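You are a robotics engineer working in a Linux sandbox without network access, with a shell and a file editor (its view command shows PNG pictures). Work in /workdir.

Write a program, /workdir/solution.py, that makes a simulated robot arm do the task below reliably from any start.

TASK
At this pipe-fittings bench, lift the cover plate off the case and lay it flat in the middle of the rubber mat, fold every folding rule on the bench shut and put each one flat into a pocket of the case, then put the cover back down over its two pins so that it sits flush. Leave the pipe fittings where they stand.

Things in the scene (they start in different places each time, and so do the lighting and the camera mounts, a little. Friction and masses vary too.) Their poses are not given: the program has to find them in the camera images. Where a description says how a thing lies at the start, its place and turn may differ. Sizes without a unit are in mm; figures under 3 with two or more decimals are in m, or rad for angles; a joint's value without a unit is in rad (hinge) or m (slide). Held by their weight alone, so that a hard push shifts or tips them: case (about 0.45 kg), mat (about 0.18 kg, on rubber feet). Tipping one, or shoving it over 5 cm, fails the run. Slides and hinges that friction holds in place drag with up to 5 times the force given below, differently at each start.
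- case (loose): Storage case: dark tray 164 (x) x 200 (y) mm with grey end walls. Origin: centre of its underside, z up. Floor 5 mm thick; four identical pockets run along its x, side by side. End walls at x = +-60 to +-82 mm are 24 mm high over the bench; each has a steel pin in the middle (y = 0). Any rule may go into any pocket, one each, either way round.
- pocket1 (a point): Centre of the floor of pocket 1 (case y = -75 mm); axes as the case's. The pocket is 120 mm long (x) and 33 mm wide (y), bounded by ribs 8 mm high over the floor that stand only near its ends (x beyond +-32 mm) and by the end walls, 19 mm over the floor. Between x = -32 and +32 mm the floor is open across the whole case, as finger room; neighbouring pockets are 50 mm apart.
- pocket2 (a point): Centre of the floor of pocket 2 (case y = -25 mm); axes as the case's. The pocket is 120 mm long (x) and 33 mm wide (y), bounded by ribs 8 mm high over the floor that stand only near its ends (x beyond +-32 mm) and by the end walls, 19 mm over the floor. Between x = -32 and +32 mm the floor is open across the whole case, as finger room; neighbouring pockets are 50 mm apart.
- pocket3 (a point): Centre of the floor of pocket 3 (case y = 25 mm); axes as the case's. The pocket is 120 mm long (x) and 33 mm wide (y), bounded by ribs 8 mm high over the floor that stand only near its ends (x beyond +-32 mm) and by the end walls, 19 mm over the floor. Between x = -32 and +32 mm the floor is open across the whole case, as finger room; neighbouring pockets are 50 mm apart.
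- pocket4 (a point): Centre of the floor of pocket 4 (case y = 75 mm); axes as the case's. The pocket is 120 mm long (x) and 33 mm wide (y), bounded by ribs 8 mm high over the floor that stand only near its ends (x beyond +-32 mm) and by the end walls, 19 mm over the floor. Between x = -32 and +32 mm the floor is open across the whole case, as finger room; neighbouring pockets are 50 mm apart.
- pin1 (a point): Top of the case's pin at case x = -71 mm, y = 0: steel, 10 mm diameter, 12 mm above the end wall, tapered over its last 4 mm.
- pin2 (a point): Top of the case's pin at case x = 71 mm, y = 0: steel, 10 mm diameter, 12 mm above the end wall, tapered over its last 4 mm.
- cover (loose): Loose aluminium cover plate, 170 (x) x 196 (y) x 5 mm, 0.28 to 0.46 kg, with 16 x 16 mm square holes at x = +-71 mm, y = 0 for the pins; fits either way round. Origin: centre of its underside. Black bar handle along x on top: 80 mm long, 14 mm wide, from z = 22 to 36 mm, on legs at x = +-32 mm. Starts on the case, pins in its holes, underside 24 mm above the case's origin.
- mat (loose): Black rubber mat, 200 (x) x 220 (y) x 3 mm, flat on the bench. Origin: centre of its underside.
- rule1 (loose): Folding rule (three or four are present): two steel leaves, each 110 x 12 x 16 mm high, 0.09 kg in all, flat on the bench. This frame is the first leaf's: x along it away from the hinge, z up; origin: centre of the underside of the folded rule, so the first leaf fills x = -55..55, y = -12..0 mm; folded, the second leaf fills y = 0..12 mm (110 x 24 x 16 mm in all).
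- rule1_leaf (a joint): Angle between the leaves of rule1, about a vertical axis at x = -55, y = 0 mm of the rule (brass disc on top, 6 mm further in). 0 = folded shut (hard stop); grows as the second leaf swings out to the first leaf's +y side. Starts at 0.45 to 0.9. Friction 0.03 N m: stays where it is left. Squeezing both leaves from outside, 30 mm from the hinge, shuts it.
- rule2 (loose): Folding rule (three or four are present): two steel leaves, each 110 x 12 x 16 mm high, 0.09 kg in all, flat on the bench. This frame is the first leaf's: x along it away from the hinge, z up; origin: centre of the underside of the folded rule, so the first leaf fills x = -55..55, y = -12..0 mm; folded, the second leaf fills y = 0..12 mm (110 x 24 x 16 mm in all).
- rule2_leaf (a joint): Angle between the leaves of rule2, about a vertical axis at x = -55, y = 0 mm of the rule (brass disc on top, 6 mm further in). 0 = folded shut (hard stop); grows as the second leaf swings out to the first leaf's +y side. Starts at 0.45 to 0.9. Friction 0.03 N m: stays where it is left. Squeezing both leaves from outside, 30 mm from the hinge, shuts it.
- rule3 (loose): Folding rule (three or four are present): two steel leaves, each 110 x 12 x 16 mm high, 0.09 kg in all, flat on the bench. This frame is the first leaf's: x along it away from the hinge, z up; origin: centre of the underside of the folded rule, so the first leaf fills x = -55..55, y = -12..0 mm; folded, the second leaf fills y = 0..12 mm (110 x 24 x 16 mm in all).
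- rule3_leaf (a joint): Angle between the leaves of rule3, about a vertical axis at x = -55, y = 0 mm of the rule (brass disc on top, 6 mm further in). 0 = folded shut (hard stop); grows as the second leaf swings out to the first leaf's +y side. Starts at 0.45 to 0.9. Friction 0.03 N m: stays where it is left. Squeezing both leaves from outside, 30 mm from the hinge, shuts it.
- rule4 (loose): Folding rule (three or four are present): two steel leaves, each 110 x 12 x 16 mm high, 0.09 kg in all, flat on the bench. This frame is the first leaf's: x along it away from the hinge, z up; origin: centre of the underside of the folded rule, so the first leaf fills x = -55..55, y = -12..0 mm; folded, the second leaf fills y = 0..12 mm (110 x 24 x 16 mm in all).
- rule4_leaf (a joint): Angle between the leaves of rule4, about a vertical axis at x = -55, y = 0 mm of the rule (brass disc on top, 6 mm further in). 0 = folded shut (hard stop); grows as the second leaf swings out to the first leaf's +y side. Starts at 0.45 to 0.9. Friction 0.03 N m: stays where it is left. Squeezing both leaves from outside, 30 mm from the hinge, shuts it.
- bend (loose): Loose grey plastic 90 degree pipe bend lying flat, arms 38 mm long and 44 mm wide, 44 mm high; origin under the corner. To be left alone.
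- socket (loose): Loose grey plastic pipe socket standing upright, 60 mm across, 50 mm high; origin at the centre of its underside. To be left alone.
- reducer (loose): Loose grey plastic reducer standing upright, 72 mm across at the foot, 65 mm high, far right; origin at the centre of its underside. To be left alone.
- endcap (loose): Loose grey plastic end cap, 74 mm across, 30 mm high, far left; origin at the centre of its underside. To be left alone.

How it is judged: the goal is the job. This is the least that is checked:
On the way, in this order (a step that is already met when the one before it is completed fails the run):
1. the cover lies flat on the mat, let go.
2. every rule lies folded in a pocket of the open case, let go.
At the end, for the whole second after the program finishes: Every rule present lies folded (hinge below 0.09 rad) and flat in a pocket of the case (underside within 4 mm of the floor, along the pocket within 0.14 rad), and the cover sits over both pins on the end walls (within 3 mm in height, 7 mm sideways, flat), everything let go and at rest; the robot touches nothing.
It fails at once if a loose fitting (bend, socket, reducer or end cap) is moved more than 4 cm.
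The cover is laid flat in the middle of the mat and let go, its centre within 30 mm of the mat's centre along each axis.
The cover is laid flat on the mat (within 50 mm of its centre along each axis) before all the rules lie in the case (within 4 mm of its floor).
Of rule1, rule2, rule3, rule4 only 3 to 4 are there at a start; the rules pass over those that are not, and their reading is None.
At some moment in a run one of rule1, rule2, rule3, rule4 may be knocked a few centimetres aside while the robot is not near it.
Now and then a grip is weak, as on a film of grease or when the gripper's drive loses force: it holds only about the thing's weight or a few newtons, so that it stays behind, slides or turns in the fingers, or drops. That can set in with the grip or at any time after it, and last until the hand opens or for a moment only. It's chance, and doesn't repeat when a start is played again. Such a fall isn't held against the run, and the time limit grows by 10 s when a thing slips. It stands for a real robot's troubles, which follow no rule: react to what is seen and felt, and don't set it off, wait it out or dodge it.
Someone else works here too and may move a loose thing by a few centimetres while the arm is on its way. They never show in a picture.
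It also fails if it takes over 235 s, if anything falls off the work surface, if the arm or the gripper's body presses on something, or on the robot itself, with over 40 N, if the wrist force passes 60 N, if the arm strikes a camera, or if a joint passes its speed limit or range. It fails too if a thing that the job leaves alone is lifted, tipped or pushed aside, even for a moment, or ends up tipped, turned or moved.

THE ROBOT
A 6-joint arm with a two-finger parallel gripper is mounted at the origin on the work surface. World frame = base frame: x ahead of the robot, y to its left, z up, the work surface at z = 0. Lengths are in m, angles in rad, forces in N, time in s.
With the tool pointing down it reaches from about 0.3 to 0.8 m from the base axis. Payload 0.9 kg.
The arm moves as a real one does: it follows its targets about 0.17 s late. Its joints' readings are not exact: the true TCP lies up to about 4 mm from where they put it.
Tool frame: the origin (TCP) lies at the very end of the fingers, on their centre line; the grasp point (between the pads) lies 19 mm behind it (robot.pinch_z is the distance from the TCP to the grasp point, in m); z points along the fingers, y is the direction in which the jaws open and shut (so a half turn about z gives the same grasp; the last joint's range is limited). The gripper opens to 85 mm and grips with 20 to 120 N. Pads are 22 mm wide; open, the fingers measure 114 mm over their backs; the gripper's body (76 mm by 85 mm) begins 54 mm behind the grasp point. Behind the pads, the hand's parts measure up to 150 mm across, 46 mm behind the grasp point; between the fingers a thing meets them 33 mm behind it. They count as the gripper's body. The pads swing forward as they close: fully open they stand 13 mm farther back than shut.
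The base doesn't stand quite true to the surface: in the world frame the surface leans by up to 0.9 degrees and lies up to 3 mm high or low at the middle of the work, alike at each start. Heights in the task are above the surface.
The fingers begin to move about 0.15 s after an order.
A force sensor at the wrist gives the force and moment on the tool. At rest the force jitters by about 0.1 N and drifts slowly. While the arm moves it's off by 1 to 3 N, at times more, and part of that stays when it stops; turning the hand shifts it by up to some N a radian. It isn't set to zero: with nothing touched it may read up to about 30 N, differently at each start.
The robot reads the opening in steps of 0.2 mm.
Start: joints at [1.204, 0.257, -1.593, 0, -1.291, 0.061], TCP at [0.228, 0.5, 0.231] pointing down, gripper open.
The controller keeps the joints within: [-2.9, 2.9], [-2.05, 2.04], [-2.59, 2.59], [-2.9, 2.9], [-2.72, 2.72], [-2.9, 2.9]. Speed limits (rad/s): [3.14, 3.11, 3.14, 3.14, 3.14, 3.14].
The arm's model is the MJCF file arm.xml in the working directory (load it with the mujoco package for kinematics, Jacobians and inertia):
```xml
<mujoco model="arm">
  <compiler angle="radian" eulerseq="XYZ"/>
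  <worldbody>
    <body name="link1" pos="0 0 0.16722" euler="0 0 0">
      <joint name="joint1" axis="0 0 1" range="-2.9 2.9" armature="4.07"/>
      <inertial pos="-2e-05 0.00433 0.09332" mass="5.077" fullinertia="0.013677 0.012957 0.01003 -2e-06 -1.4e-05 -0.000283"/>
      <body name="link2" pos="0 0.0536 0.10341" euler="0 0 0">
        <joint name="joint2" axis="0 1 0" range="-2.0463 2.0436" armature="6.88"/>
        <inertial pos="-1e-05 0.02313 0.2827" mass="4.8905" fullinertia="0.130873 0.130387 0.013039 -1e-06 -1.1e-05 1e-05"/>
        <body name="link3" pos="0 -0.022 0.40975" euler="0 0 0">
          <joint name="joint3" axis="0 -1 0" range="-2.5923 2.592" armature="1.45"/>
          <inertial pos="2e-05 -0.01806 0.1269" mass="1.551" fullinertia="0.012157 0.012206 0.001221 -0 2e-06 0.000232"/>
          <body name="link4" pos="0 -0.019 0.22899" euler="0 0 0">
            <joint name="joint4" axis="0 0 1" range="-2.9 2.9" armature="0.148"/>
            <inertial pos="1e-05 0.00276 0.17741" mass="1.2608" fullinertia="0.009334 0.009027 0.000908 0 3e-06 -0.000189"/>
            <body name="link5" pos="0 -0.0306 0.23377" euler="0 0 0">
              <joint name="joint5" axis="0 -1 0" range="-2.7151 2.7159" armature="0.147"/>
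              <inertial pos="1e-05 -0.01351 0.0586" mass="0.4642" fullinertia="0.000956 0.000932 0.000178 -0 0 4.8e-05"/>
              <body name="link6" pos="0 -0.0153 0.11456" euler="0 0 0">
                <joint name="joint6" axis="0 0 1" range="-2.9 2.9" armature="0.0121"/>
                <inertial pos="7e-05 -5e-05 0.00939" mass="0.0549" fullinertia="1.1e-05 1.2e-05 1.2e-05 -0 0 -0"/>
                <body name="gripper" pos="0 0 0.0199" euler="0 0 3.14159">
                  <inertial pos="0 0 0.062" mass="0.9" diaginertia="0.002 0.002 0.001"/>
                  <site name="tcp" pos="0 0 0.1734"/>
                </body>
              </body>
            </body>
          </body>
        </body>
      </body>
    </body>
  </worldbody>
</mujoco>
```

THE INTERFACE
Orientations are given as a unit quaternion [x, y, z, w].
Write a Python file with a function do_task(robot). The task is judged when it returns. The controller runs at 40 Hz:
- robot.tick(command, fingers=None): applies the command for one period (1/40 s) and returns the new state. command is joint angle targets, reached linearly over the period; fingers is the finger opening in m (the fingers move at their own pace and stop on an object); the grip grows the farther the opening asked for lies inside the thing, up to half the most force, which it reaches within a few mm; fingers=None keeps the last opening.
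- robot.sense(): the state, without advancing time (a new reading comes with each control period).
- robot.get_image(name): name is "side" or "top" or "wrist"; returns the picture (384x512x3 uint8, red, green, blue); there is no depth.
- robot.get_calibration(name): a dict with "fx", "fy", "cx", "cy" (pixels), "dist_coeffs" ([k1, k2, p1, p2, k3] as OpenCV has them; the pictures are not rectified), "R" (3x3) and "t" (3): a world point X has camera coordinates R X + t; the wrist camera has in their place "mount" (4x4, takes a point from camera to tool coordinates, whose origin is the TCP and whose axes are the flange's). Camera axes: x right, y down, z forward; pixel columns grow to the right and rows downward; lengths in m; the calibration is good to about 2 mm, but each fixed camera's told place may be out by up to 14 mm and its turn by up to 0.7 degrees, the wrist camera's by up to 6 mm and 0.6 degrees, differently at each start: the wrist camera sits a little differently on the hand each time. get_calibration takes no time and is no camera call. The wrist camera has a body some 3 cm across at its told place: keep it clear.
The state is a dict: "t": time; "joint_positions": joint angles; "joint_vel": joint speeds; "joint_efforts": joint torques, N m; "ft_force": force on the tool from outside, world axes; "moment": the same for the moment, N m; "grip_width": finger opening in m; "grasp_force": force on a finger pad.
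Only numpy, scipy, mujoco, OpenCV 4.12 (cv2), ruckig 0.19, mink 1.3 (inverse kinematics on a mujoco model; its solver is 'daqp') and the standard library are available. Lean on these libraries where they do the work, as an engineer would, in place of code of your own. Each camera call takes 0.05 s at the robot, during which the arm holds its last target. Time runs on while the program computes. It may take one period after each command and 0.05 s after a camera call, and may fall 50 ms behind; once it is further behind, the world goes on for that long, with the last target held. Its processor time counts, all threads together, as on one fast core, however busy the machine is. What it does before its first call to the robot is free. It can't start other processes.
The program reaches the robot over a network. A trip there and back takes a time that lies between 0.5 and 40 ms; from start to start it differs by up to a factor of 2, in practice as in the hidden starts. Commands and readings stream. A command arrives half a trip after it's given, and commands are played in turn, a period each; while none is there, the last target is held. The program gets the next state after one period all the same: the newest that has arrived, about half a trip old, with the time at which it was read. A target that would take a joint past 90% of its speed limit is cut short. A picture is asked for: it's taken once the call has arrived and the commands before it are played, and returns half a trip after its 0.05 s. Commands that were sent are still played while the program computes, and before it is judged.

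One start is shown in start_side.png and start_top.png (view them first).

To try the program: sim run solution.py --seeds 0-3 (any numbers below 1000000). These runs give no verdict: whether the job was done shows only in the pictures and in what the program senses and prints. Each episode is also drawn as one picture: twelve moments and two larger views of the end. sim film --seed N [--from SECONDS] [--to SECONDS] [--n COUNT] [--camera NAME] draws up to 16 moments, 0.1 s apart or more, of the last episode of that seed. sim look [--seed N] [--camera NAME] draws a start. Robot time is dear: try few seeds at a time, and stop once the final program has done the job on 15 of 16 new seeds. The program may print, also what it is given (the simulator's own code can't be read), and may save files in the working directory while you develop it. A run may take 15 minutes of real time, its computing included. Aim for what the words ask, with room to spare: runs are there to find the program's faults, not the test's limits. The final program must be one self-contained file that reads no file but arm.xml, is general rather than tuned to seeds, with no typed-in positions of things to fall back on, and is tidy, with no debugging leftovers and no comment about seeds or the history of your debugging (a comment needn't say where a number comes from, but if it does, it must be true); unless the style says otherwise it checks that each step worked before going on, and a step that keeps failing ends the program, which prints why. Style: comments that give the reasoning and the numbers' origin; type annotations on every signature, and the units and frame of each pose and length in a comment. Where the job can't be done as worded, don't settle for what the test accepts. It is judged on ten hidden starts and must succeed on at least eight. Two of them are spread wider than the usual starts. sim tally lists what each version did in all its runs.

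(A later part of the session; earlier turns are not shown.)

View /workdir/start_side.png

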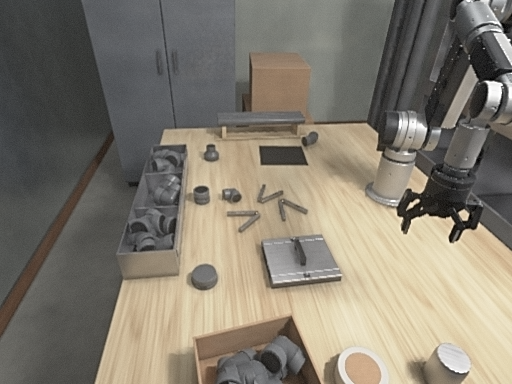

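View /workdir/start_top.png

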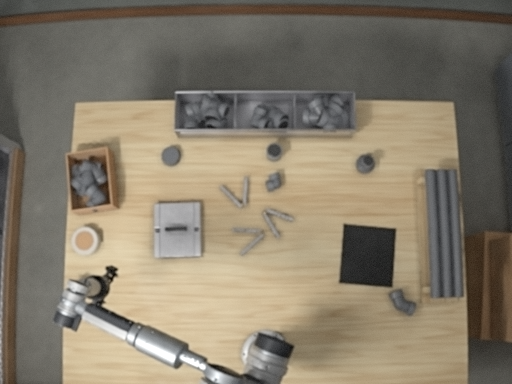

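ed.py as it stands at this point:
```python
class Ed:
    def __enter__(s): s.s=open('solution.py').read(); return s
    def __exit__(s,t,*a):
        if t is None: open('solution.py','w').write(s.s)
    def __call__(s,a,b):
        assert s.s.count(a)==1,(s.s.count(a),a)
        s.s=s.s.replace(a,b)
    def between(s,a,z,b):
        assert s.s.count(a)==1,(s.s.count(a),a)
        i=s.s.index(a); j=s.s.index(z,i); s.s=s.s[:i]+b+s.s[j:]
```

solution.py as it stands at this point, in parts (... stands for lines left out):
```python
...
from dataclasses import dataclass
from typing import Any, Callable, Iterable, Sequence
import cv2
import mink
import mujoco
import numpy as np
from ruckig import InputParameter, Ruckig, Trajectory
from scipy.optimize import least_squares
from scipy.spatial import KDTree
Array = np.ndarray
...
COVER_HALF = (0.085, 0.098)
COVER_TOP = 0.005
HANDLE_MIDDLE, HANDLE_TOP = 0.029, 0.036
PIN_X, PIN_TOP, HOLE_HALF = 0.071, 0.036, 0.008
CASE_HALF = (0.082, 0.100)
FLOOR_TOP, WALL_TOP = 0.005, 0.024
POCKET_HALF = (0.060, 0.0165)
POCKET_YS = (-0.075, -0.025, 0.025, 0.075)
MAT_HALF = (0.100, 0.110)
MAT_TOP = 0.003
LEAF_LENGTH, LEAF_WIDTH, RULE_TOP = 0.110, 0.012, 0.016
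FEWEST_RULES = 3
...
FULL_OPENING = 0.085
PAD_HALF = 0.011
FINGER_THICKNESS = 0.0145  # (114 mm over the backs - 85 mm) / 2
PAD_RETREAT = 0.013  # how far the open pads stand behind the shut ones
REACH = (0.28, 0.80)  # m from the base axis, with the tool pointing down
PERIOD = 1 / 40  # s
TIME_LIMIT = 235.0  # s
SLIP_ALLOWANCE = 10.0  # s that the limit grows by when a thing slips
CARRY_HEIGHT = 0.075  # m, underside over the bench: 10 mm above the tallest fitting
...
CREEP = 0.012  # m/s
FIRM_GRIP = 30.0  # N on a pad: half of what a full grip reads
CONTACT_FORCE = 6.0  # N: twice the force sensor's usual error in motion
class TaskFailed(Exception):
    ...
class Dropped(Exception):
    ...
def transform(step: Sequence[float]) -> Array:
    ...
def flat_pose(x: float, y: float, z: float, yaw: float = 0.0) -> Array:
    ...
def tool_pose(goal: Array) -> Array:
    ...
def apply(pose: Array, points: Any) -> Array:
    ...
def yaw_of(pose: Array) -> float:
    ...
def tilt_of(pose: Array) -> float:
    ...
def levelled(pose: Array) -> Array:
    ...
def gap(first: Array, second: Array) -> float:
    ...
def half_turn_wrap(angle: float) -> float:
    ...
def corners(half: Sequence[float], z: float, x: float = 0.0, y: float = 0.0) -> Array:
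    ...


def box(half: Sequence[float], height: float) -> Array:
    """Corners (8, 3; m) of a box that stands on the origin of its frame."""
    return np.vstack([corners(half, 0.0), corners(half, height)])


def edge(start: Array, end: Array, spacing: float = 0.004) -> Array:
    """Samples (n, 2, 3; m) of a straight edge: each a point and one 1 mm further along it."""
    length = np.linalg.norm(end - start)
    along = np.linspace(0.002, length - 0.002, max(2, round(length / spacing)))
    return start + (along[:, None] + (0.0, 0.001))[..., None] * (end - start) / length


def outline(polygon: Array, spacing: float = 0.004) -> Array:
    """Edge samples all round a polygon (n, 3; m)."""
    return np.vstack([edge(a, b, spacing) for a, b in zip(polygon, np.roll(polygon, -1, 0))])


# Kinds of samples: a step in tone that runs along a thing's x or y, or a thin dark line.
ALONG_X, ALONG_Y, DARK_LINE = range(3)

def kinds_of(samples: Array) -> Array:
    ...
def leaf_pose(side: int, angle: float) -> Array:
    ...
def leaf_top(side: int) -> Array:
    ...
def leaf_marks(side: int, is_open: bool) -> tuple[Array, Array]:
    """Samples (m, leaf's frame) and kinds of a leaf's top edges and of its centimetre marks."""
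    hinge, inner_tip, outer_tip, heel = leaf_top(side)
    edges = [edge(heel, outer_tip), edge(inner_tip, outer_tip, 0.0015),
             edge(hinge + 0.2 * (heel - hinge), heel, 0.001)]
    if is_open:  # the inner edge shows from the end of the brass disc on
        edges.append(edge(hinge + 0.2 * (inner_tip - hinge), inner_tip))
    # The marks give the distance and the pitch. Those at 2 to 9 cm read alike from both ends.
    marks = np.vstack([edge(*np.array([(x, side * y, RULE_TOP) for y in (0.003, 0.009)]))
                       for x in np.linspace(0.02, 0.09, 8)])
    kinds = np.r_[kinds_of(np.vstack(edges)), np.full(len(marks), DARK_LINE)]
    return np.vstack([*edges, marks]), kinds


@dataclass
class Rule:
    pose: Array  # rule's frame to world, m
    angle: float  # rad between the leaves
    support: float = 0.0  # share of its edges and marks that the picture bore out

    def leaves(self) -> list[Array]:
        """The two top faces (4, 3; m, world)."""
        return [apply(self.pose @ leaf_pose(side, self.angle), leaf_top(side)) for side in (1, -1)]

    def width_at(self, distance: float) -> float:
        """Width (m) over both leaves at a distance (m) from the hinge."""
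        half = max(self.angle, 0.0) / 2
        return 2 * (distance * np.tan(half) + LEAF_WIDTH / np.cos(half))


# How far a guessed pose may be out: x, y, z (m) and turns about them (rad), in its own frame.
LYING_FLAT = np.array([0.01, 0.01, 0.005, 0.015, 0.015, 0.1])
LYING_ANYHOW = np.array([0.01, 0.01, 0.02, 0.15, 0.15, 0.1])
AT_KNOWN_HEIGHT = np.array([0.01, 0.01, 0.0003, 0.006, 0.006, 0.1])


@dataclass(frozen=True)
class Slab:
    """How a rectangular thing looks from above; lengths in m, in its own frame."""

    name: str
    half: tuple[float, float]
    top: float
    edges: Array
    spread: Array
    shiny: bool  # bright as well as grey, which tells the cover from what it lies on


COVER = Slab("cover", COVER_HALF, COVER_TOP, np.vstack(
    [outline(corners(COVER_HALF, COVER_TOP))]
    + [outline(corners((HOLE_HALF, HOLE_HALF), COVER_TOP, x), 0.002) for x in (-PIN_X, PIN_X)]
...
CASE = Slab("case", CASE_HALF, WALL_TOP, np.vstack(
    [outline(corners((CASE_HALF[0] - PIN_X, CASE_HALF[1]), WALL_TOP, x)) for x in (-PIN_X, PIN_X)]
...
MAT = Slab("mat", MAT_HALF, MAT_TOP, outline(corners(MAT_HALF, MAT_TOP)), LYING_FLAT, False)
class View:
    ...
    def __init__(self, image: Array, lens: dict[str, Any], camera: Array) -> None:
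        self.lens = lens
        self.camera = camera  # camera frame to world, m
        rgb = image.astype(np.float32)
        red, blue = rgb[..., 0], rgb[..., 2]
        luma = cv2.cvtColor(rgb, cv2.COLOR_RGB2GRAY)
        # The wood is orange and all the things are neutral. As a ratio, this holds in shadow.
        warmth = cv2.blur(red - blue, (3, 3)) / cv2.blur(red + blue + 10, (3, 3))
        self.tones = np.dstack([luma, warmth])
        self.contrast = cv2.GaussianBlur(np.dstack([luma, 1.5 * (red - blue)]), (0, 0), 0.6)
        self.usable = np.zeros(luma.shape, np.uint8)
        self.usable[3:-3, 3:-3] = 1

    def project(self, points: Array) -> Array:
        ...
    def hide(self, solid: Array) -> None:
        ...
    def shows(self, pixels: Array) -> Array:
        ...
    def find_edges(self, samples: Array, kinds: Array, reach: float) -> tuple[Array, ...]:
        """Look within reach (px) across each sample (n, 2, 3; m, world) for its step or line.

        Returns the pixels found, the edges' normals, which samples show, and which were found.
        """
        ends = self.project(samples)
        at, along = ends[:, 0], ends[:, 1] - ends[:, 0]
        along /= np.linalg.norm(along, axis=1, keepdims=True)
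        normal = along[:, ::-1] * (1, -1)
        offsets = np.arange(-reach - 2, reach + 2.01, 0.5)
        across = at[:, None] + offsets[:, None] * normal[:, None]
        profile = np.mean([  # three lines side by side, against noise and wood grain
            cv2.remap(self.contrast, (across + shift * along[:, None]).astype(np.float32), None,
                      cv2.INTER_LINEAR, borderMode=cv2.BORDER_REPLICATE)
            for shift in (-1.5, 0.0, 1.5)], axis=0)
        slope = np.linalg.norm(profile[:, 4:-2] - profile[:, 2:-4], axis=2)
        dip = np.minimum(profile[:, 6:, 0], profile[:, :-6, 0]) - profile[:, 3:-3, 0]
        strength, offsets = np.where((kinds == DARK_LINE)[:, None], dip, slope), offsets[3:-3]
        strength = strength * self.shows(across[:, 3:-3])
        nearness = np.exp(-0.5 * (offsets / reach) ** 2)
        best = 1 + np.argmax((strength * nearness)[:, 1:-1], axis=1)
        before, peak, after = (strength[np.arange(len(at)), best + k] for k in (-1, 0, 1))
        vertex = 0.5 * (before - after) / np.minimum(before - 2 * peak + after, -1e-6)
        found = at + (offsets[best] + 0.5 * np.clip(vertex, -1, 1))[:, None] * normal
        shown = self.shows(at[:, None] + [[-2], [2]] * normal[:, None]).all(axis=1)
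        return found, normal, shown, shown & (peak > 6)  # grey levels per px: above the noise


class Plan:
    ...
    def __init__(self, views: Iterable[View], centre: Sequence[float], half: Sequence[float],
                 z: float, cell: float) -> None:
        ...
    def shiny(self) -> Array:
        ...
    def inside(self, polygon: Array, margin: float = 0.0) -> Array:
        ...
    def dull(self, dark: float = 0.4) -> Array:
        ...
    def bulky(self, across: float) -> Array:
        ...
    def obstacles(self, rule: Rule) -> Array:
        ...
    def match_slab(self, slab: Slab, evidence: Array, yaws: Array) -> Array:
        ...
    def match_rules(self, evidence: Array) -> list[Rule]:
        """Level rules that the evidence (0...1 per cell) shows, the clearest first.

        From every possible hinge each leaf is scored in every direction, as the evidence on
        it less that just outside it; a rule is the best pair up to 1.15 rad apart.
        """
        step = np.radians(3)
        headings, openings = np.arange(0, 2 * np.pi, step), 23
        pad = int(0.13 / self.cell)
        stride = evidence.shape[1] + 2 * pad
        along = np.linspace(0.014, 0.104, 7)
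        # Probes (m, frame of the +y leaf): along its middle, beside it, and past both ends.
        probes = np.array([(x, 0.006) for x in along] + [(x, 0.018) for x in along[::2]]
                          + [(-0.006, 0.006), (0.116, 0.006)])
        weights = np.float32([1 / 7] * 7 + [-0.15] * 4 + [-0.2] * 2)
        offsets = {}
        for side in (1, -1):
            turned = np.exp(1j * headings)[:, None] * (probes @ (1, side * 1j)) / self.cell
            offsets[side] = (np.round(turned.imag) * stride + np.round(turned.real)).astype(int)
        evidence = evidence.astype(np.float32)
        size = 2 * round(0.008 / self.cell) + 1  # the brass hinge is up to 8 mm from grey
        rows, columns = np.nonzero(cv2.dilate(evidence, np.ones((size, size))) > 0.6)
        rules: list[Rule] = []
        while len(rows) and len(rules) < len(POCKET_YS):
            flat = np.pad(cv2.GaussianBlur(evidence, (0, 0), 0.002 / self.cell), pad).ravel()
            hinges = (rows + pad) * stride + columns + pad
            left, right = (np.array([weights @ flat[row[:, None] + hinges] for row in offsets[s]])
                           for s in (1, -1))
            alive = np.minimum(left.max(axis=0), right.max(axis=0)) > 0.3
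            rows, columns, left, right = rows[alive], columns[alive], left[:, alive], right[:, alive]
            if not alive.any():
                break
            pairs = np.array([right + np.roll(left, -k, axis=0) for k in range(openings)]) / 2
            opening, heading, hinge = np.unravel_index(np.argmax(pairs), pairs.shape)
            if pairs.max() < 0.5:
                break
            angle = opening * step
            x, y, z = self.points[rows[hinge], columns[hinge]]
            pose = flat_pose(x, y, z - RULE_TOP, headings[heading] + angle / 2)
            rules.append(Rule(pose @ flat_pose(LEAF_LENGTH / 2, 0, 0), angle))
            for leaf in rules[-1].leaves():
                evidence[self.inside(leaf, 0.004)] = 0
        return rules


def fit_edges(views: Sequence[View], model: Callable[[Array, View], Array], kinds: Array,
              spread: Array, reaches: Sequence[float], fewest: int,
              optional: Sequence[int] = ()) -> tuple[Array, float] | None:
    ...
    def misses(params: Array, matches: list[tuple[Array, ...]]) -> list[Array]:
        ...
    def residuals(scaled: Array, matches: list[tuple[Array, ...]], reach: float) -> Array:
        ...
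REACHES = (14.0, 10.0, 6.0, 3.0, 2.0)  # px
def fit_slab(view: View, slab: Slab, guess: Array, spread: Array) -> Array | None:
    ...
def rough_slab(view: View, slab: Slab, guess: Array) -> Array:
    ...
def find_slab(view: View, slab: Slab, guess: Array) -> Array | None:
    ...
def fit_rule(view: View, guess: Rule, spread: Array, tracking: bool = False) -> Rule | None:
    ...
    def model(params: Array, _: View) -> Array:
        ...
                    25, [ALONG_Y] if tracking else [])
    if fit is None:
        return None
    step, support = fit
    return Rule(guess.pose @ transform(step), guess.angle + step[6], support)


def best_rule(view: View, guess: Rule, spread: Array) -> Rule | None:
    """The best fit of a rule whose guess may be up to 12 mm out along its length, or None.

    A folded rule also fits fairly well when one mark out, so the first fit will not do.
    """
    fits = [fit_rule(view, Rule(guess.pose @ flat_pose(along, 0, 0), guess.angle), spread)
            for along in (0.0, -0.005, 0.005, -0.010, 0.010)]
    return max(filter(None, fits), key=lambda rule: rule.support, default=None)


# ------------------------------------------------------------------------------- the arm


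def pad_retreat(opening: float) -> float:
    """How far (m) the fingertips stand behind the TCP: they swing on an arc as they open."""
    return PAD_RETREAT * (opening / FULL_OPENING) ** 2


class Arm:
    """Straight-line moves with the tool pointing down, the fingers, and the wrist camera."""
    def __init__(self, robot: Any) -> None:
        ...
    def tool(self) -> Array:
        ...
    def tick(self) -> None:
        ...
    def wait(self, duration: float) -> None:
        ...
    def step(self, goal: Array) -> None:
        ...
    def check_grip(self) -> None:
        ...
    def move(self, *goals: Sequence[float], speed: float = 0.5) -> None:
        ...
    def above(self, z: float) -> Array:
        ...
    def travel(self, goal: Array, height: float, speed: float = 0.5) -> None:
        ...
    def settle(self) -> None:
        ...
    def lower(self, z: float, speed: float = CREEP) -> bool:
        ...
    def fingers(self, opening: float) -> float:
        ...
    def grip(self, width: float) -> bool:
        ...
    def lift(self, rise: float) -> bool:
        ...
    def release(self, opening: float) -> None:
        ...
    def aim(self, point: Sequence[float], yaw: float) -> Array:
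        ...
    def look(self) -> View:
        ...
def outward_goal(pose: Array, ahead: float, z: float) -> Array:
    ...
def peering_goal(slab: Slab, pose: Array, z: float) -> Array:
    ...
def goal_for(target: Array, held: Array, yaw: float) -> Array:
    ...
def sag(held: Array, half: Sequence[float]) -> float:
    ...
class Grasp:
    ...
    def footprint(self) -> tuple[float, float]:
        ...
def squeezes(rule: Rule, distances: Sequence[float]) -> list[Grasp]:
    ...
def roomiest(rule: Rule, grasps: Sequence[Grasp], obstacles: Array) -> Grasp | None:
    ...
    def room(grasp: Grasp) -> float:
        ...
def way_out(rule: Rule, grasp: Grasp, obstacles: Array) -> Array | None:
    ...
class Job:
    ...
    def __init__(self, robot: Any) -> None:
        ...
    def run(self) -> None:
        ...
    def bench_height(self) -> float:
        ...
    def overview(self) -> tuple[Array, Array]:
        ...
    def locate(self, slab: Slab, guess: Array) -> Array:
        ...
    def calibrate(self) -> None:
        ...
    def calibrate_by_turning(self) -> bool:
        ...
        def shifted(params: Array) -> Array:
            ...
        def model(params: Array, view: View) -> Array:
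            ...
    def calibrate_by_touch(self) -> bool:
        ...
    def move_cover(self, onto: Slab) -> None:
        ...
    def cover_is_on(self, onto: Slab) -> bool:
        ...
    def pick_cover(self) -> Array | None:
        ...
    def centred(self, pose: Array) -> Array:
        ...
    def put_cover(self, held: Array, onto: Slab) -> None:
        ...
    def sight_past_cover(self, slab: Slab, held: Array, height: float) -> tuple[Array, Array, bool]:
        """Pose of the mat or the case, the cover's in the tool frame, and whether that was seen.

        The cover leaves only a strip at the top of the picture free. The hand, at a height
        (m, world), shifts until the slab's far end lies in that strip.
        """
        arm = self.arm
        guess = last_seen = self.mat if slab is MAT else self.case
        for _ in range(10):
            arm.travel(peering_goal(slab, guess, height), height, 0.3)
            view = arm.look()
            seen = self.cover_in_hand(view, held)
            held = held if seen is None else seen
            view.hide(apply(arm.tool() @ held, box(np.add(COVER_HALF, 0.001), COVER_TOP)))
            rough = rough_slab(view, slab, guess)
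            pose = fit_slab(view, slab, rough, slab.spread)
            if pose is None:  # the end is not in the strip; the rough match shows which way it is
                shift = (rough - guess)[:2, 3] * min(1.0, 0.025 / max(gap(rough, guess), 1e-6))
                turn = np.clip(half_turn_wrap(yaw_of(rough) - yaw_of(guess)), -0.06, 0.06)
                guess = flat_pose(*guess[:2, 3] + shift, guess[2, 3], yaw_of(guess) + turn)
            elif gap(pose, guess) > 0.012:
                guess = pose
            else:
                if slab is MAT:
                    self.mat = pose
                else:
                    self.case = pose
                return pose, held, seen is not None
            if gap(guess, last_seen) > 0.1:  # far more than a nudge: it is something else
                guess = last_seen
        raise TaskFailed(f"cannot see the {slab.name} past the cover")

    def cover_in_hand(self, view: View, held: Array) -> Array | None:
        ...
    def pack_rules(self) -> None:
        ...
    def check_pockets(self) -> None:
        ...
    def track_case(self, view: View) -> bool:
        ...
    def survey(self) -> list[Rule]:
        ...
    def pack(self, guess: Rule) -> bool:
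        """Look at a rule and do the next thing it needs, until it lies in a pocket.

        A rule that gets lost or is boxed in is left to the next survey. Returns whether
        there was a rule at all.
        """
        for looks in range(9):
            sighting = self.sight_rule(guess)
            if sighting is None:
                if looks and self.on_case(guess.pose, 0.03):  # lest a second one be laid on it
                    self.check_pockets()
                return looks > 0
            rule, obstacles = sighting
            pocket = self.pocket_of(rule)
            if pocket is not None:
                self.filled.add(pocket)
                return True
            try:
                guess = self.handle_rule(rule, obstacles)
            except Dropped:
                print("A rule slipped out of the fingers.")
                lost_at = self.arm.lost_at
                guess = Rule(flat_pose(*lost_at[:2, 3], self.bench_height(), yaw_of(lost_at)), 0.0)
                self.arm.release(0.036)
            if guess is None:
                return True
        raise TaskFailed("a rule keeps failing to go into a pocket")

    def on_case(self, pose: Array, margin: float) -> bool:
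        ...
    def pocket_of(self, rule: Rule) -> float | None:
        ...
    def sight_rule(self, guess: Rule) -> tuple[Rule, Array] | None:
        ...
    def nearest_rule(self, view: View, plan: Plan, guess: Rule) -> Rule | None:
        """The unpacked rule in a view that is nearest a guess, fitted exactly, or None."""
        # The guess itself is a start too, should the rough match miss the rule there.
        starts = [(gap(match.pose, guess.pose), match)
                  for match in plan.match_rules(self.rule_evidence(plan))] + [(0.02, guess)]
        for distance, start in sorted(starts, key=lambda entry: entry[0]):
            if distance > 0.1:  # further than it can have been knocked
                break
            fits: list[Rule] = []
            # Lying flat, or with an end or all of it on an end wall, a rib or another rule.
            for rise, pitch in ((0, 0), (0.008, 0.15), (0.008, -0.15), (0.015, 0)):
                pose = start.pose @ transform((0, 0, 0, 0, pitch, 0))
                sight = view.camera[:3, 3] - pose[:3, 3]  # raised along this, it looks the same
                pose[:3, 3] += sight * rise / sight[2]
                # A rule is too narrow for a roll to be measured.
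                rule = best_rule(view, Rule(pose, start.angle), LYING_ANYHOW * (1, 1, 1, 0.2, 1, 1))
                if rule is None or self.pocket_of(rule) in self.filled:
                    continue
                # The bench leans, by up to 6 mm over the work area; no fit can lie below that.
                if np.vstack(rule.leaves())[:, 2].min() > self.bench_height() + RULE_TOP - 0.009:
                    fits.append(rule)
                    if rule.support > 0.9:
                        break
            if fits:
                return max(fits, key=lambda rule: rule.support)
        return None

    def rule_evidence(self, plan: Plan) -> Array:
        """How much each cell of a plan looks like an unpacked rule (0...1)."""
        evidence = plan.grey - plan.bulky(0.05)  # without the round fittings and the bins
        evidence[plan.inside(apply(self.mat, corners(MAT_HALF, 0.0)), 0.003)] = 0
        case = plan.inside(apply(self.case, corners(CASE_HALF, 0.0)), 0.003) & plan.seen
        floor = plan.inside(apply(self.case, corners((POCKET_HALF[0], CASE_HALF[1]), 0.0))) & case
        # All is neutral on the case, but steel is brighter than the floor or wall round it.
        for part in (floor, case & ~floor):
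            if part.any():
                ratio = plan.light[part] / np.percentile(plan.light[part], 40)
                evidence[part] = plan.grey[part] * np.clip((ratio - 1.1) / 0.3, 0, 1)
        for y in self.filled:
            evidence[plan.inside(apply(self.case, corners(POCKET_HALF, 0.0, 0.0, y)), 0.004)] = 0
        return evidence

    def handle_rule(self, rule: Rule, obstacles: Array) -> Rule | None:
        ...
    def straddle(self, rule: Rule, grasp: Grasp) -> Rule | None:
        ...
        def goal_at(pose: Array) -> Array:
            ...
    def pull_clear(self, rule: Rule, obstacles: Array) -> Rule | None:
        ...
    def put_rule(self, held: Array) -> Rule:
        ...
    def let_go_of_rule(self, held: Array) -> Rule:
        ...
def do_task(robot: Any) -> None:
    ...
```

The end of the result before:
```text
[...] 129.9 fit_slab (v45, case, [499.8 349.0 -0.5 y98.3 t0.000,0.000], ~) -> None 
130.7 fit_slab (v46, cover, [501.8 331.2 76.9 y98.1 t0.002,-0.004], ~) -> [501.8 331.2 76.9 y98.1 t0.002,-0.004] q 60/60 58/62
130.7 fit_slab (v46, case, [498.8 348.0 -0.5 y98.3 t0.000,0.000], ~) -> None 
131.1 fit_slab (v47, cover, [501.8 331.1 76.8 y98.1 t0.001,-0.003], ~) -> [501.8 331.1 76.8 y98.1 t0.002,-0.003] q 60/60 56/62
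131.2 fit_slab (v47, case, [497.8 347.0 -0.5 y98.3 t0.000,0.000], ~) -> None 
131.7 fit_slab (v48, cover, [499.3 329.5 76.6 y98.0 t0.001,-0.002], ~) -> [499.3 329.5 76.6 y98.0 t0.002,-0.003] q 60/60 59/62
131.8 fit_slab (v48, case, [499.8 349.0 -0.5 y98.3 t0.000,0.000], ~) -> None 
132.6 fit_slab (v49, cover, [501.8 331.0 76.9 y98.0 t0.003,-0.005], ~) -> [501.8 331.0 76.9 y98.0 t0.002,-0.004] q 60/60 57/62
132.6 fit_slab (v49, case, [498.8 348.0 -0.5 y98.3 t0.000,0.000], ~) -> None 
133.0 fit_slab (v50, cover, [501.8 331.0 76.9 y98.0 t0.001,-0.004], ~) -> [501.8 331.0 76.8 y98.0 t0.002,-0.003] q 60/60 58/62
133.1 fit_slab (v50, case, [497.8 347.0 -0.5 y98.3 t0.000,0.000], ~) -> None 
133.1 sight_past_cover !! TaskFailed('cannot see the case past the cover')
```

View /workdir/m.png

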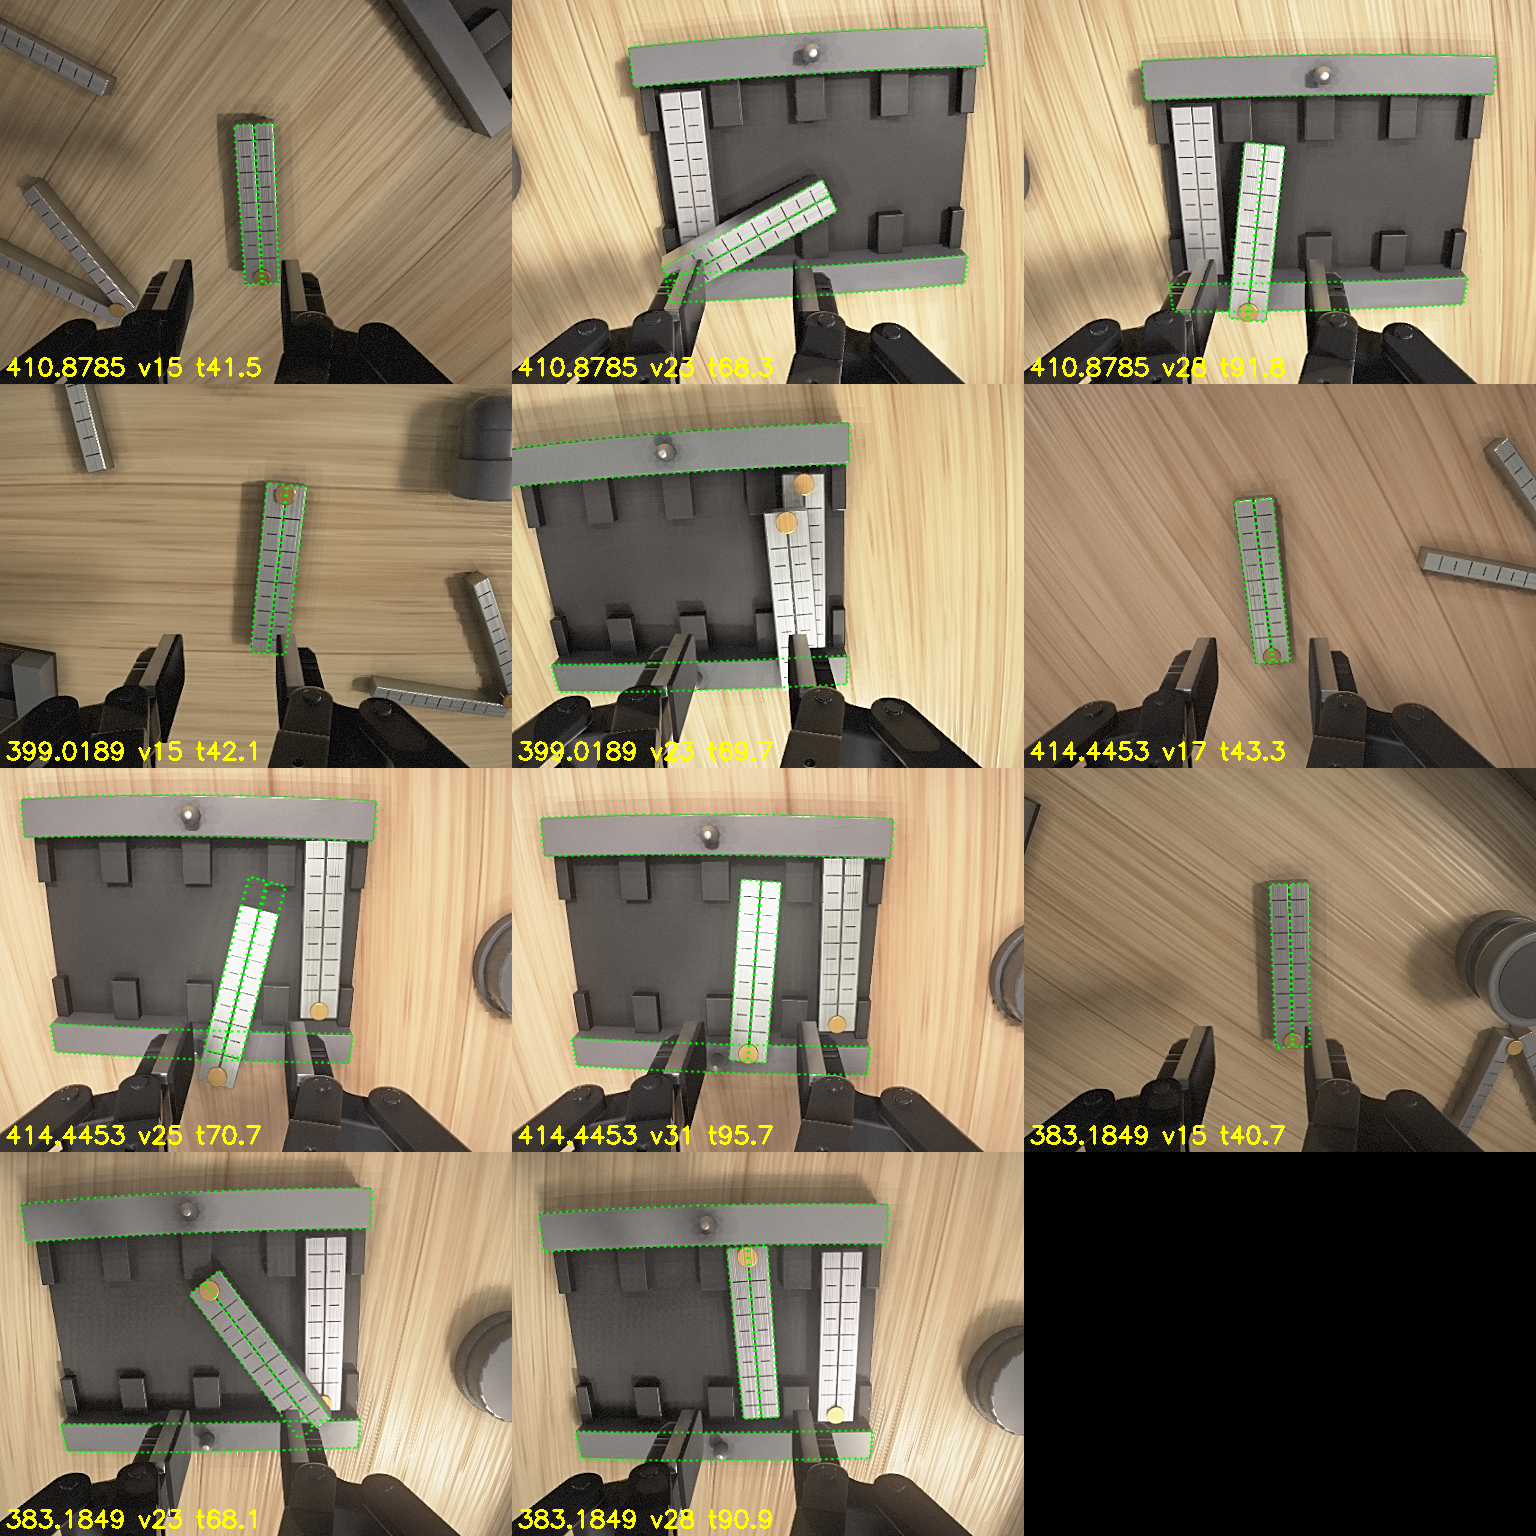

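```bash
cd /workdir; python -c "
import pickle,cv2,numpy as np
V,T=pickle.load(open('d/383.1849.pkl','rb')); r=[]
for i in (41,43):
    v=V[i]; im=cv2.resize(v['image'][:70,:,::-1],None,fx=3.5,fy=3.5,interpolation=cv2.INTER_CUBIC); r.append(im.copy())
    for p in v['pts'][-1][1]: cv2.circle(im,(int(p[0]*3.5+1),int(p[1]*3.5+1)),2,(0,0,255),-1)
    im[cv2.resize(v['usable'][:70],None,fx=3.5,fy=3.5,interpolation=0)==0,0]=255; r.append(im)
cv2.imwrite('m.png',np.vstack(r))"; grep -h "fit_slab.*case" d/*.log | grep -E "q [0-9]+/[0-9]+ [0-9]+/[45][0-9] *$" | cut -c1-170
```

View /workdir/m.png

```text
114.3 fit_slab (v42, case, [451.8 -359.1 3.2 y87.6 t0.000,0.000], ~) -> [452.8 -357.9 3.7 y87.8 t0.000,-0.000] q 6/6 44/50
111.3 fit_slab (v42, case, [502.2 -411.8 3.9 y82.9 t0.000,0.000], ~) -> [501.3 -411.1 4.0 y82.5 t-0.003,-0.001] q 8/8 46/50
120.5 fit_slab (v43, case, [406.9 353.5 -1.1 y92.2 t0.000,0.000], ~) -> [407.6 354.3 -1.9 y92.4 t-0.001,-0.000] q 6/6 50/50
101.9 fit_slab (v36, case, [482.4 284.7 -0.4 y84.3 t0.000,0.000], ~) -> [483.3 286.0 -0.6 y84.5 t-0.005,-0.001] q 7/7 50/50
117.2 fit_slab (v50, case, [506.3 379.5 -0.2 y85.1 t0.000,0.000], ~) -> [505.5 380.7 -0.8 y85.2 t-0.001,0.000] q 6/6 49/50
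114.4 fit_slab (v47, case, [433.2 -356.6 2.3 y81.1 t0.000,0.000], ~) -> [435.0 -357.6 2.9 y81.1 t-0.001,-0.000] q 8/8 50/50
173.1 fit_slab (v50, case, [457.4 -275.4 2.9 y79.9 t0.000,0.000], ~) -> [456.4 -274.1 2.9 y79.9 t-0.002,-0.000] q 7/8 50/50
159.2 fit_slab (v50, case, [455.5 374.4 -0.6 y84.3 t0.000,0.000], ~) -> [456.5 375.2 -0.7 y84.5 t-0.004,-0.000] q 6/6 50/50
```

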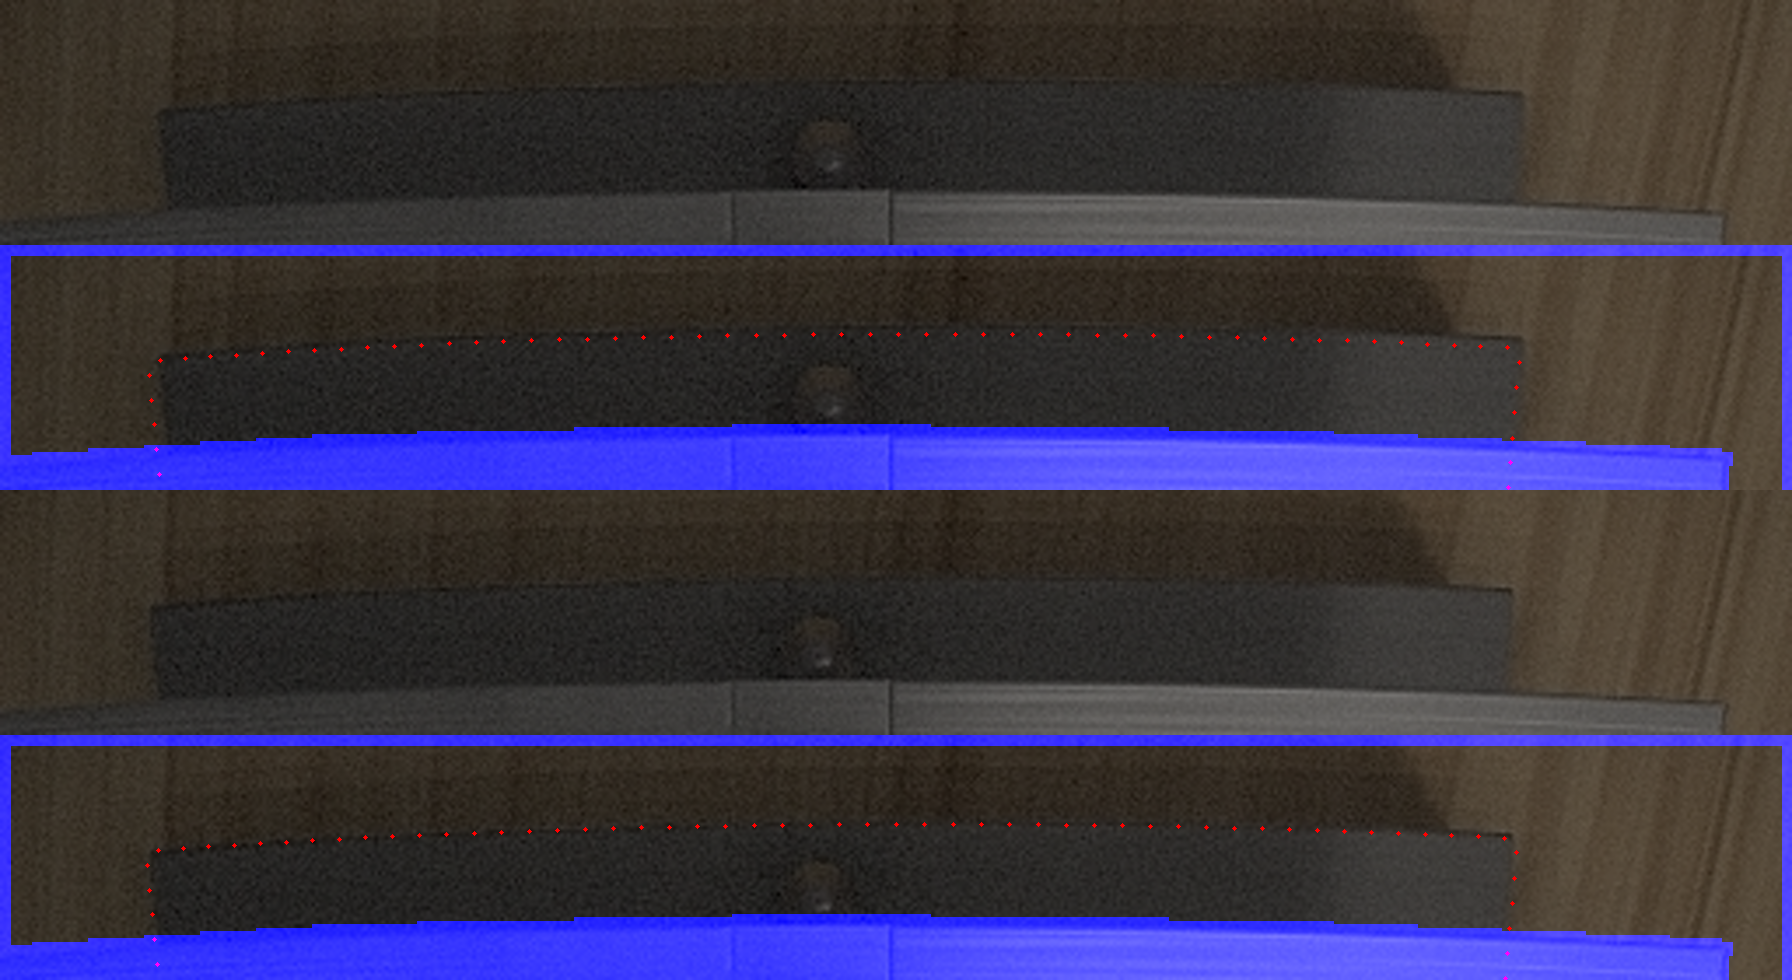

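```bash
cd /workdir; python - <<'EOF'
from ed import Ed
with Ed() as rep:
    rep("        self.contrast = cv2.GaussianBlur(np.dstack([luma, 1.5 * (red - blue)]), (0, 0), 0.6)\n","""        # Colour comes softer than brightness, so it is smoothed and weighted more.
        self.contrast = np.dstack([cv2.GaussianBlur(luma, (0, 0), 0.6),
                                   cv2.GaussianBlur(2 * (red - blue), (0, 0), 1.0)])
""")
    rep("        return found, normal, shown, shown & (peak > 6)  # grey levels per px: above the noise\n","""        noise = 1.5 + 0.03 * profile[..., 0].mean(axis=1)  # grey levels per px; more in the light
        return found, normal, shown, shown & (peak > noise)
""")
    rep("np.linspace(0.002, length - 0.002, max(2, round(length / spacing)))","np.linspace(0.002, length - 0.002, max(2, round(length / spacing)))")
    rep('''def outline(polygon: Array, spacing: float = 0.004) -> Array:
    """Edge samples all round a polygon (n, 3; m)."""
    return np.vstack([edge(a, b, spacing) for a, b in zip(polygon, np.roll(polygon, -1, 0))])''','''def outline(polygon: Array) -> Array:
    """Edge samples all round a polygon (n, 3; m): every 4 mm, and closer on short sides."""
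    return np.vstack([edge(a, b, np.clip(np.linalg.norm(b - a) / 14, 0.0015, 0.004))
                      for a, b in zip(polygon, np.roll(polygon, -1, 0))])''')
    rep("COVER_TOP, x), 0.002) for x","COVER_TOP, x)) for x")
    rep("end: Array, spacing: float = 0.004) -> Array:","end: Array, spacing: float = 0.004) -> Array:")
    rep("        for _ in range(10):\n            arm.travel(peering","        blurry_looks = 0\n        for _ in range(10):\n            arm.travel(peering")
    rep('''            if pose is None:  # the end is not''','''            blurry_looks += pose is None and gap(rough, guess) < 0.005
            if pose is None and blurry_looks > 2:  # in place, but too dim for the exact fit
                pose = last_seen if gap(rough, last_seen) < 0.004 else rough
            if pose is None:  # the end is not''')
    rep.between("def best_rule(","# ------------------------------------------------------------------------------- the arm",'''def best_rule(view: View, guess: Rule, spread: Array) -> Rule | None:
    """The best fit of a rule whose guess may be up to 22 mm out along its length, or None.

    A folded rule also fits fairly well when a mark or two out, so the first fit will not do.
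    """
    best = None
    for shifts in ((0.0, -0.005, 0.005, -0.010, 0.010), (-0.015, 0.015, -0.020, 0.020)):  # m
        if best is None or best.support < 0.95:
            fits = [fit_rule(view, Rule(guess.pose @ flat_pose(along, 0, 0), guess.angle), spread)
                    for along in shifts]
            best = max(filter(None, [best, *fits]), key=lambda rule: rule.support, default=None)
    return best


''')
    rep('''                if rule is None or self.pocket_of(rule) in self.filled:
                    continue
                # The bench leans, by up to 6 mm over the work area; no fit can lie below that.
                if np.vstack(rule.leaves())[:, 2].min() > self.bench_height() + RULE_TOP - 0.009:
                    fits.append(rule)
                    if rule.support > 0.9:
                        break
            if fits:
                return max(fits, key=lambda rule: rule.support)
''','''                # The bench's lean is worth some mm; a fit that lies deeper than that is false.
                if rule and np.min(rule.leaves(), axis=(0, 1))[2] - RULE_TOP > self.bench_height() - 0.009:
                    fits.append(rule)
                    if rule.support > 0.9:
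                        break
            best = max(fits, key=lambda rule: rule.support, default=None)
            if best is not None and self.pocket_of(best) not in self.filled:
                return best
''')
    rep('''        for y in self.filled:
            evidence[plan.inside(apply(self.case, corners(POCKET_HALF, 0.0, 0.0, y)), 0.004)] = 0
''','')
    rep('looks like an unpacked rule','looks like a rule')
    rep("while len(rows) and len(rules) < len(POCKET_YS):","while len(rows) and len(rules) < 6:  # four rules, and room for false matches")
    rep('''                if looks and self.on_case(guess.pose, 0.03):  # lest a second one be laid on it
                    self.check_pockets()
''','''                if looks and self.on_case(guess.pose, 0.0):
                    packed = len(self.filled)
                    self.check_pockets()
                    if len(self.filled) <= packed:  # the next one could be driven into it
                        raise TaskFailed("a rule is lost on the case, or has turned over there")
''')
EOF
cat > t4.py <<'EOF'
import pickle,re,glob,sys
from solution import *
def P(s):
    x,y,z,yaw,a,b=map(float,re.findall(r'-?\d+\.\d+',s)); return flat_pose(x/1e3,y/1e3,z/1e3,np.radians(yaw))
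for f in sorted(glob.glob('d/*.log')):
    V,T=pickle.load(open(f[:-3]+'pkl','rb')); out=[]
    for l in open(f):
        m=re.match(r'\S+ fit_slab \(v(\d+), (case|mat), (\[.*?\]).*?-> (None|\[.*?\])',l)
        if not m: continue
        r=V[int(m[1])]; v=View(r['image'],r['lens'],r['camera']); v.usable=r['usable']; s=CASE if m[2]=='case' else MAT
        p=fit_slab(v,s,P(m[3]),s.spread)
        out.append(('N' if p is None else 'new(%.1f %.1f)'%tuple(p[:2,3]*1e3)) if m[4]=='None' else 'LOST%s'%m[1] if p is None else '%.1f'%(gap(p,P(m[4]))*1e3))
    print(f,' '.join(out))
r=pickle.load(open('d/399.0189.pkl','rb'))[0]
for i in (23,24,25):
    v=View(r[i]['image'],r[i]['lens'],r[i]['camera']); v.usable=r[i]['usable']
    j=Job.__new__(Job); j.case=P('399.6 273.1 -1.2 82.8 0.0 0.0'); j.mat=flat_pose(.4,-.4,.003); j.filled={-.075}
    g=Rule(flat_pose(.465,.255,0,1.45),0.); import time; t=time.time()
    x=j.nearest_rule(v,Plan([v],g.pose[:2,3],(.17,.17),.016,.002),g); print(i,x and (x.pose[:3,3],x.pose[2,:2],x.support),time.time()-t)
EOF
python t4.py
```

```text
d/361.8414.log N 0.1 0.0 0.1 0.0 0.1 0.1 0.1 0.1 0.1 0.0 0.0 0.1 0.0 0.1 0.1 0.1 0.0 0.1 0.0 0.1 0.0 0.0 0.1 0.0 0.0
d/368.4747.log 0.0 0.0 0.0 1.3 0.5 0.2 0.1 0.1 0.7 0.8 0.1
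d/378.8148.log 0.0 0.1 0.0 0.0 0.1 0.0 0.0 0.0
d/383.1849.log 0.0 0.0 0.1 0.1 0.1 0.1 0.0 0.0 0.1 new(498.8 348.4) new(498.7 348.4) new(498.5 348.2) new(498.6 348.3) new(498.9 348.5) new(498.6 348.3) new(498.6 348.3) new(498.9 348.5) new(498.6 348.3) new(498.8 348.4)
d/383.2281.log N 0.1 0.0 0.1 LOST13 LOST14 0.7 0.0 0.3 0.1 0.5 0.2 0.2
d/388.6925.log N 0.0 0.0 0.0 0.2 0.2 0.4 0.1 0.1 0.3 0.1 0.1 0.1
d/391.6883.log 0.0 0.0 0.0 0.0 0.1 0.0 0.0 0.1
d/399.0189.log 0.1 0.0 0.0 0.1 0.1 0.1 0.0 0.1 0.1 0.0
d/400.3924.log N 0.0 0.0 0.8 0.2 0.1 0.1 0.4 LOST29 new(503.9 381.0) 0.2 new(504.3 380.4) 0.2
d/403.8268.log N 0.1 0.1 0.1 0.0 0.1 0.7 0.4 1.0 0.7 0.4 0.4 0.2 0.1 0.1 0.4 0.2 0.1 0.1
d/410.8785.log 0.0 0.0 0.0 0.1 0.1 0.1 0.0 0.1 0.0 0.0 0.0 0.1 0.1 0.0
d/412.9826.log N N N 0.1 0.0 0.0 0.0 0.0 0.1 0.0 0.1 0.1 0.1 0.1 0.0 0.1 0.1 0.1 0.1 0.1 0.0 0.1 0.1 0.0 0.0 0.0 0.0 0.0 0.0 0.1
d/414.4453.log N N 0.1 0.1 0.0 0.0 0.0 0.0 0.0 0.0 0.0 0.0 0.1 0.1 0.0
d/429.2096.log LOST5 0.0 0.0 1.0 0.2 0.1 0.1 0.3 0.4 0.2 0.5 0.2 1.1 0.1 0.1 0.0
23 (array([0.46227811, 0.24728556, 0.02380117]), array([-0.03998963, -0.00334531]), 1.0) 1.4630579948425293
24 (array([0.46225897, 0.24696766, 0.02346168]), array([-0.03670815, -0.00448979]), 1.0) 0.48848772048950195
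25 (array([0.4623289 , 0.24704274, 0.02426196]), array([-0.03301882, -0.00270261]), 1.0) 0.2329251766204834
```

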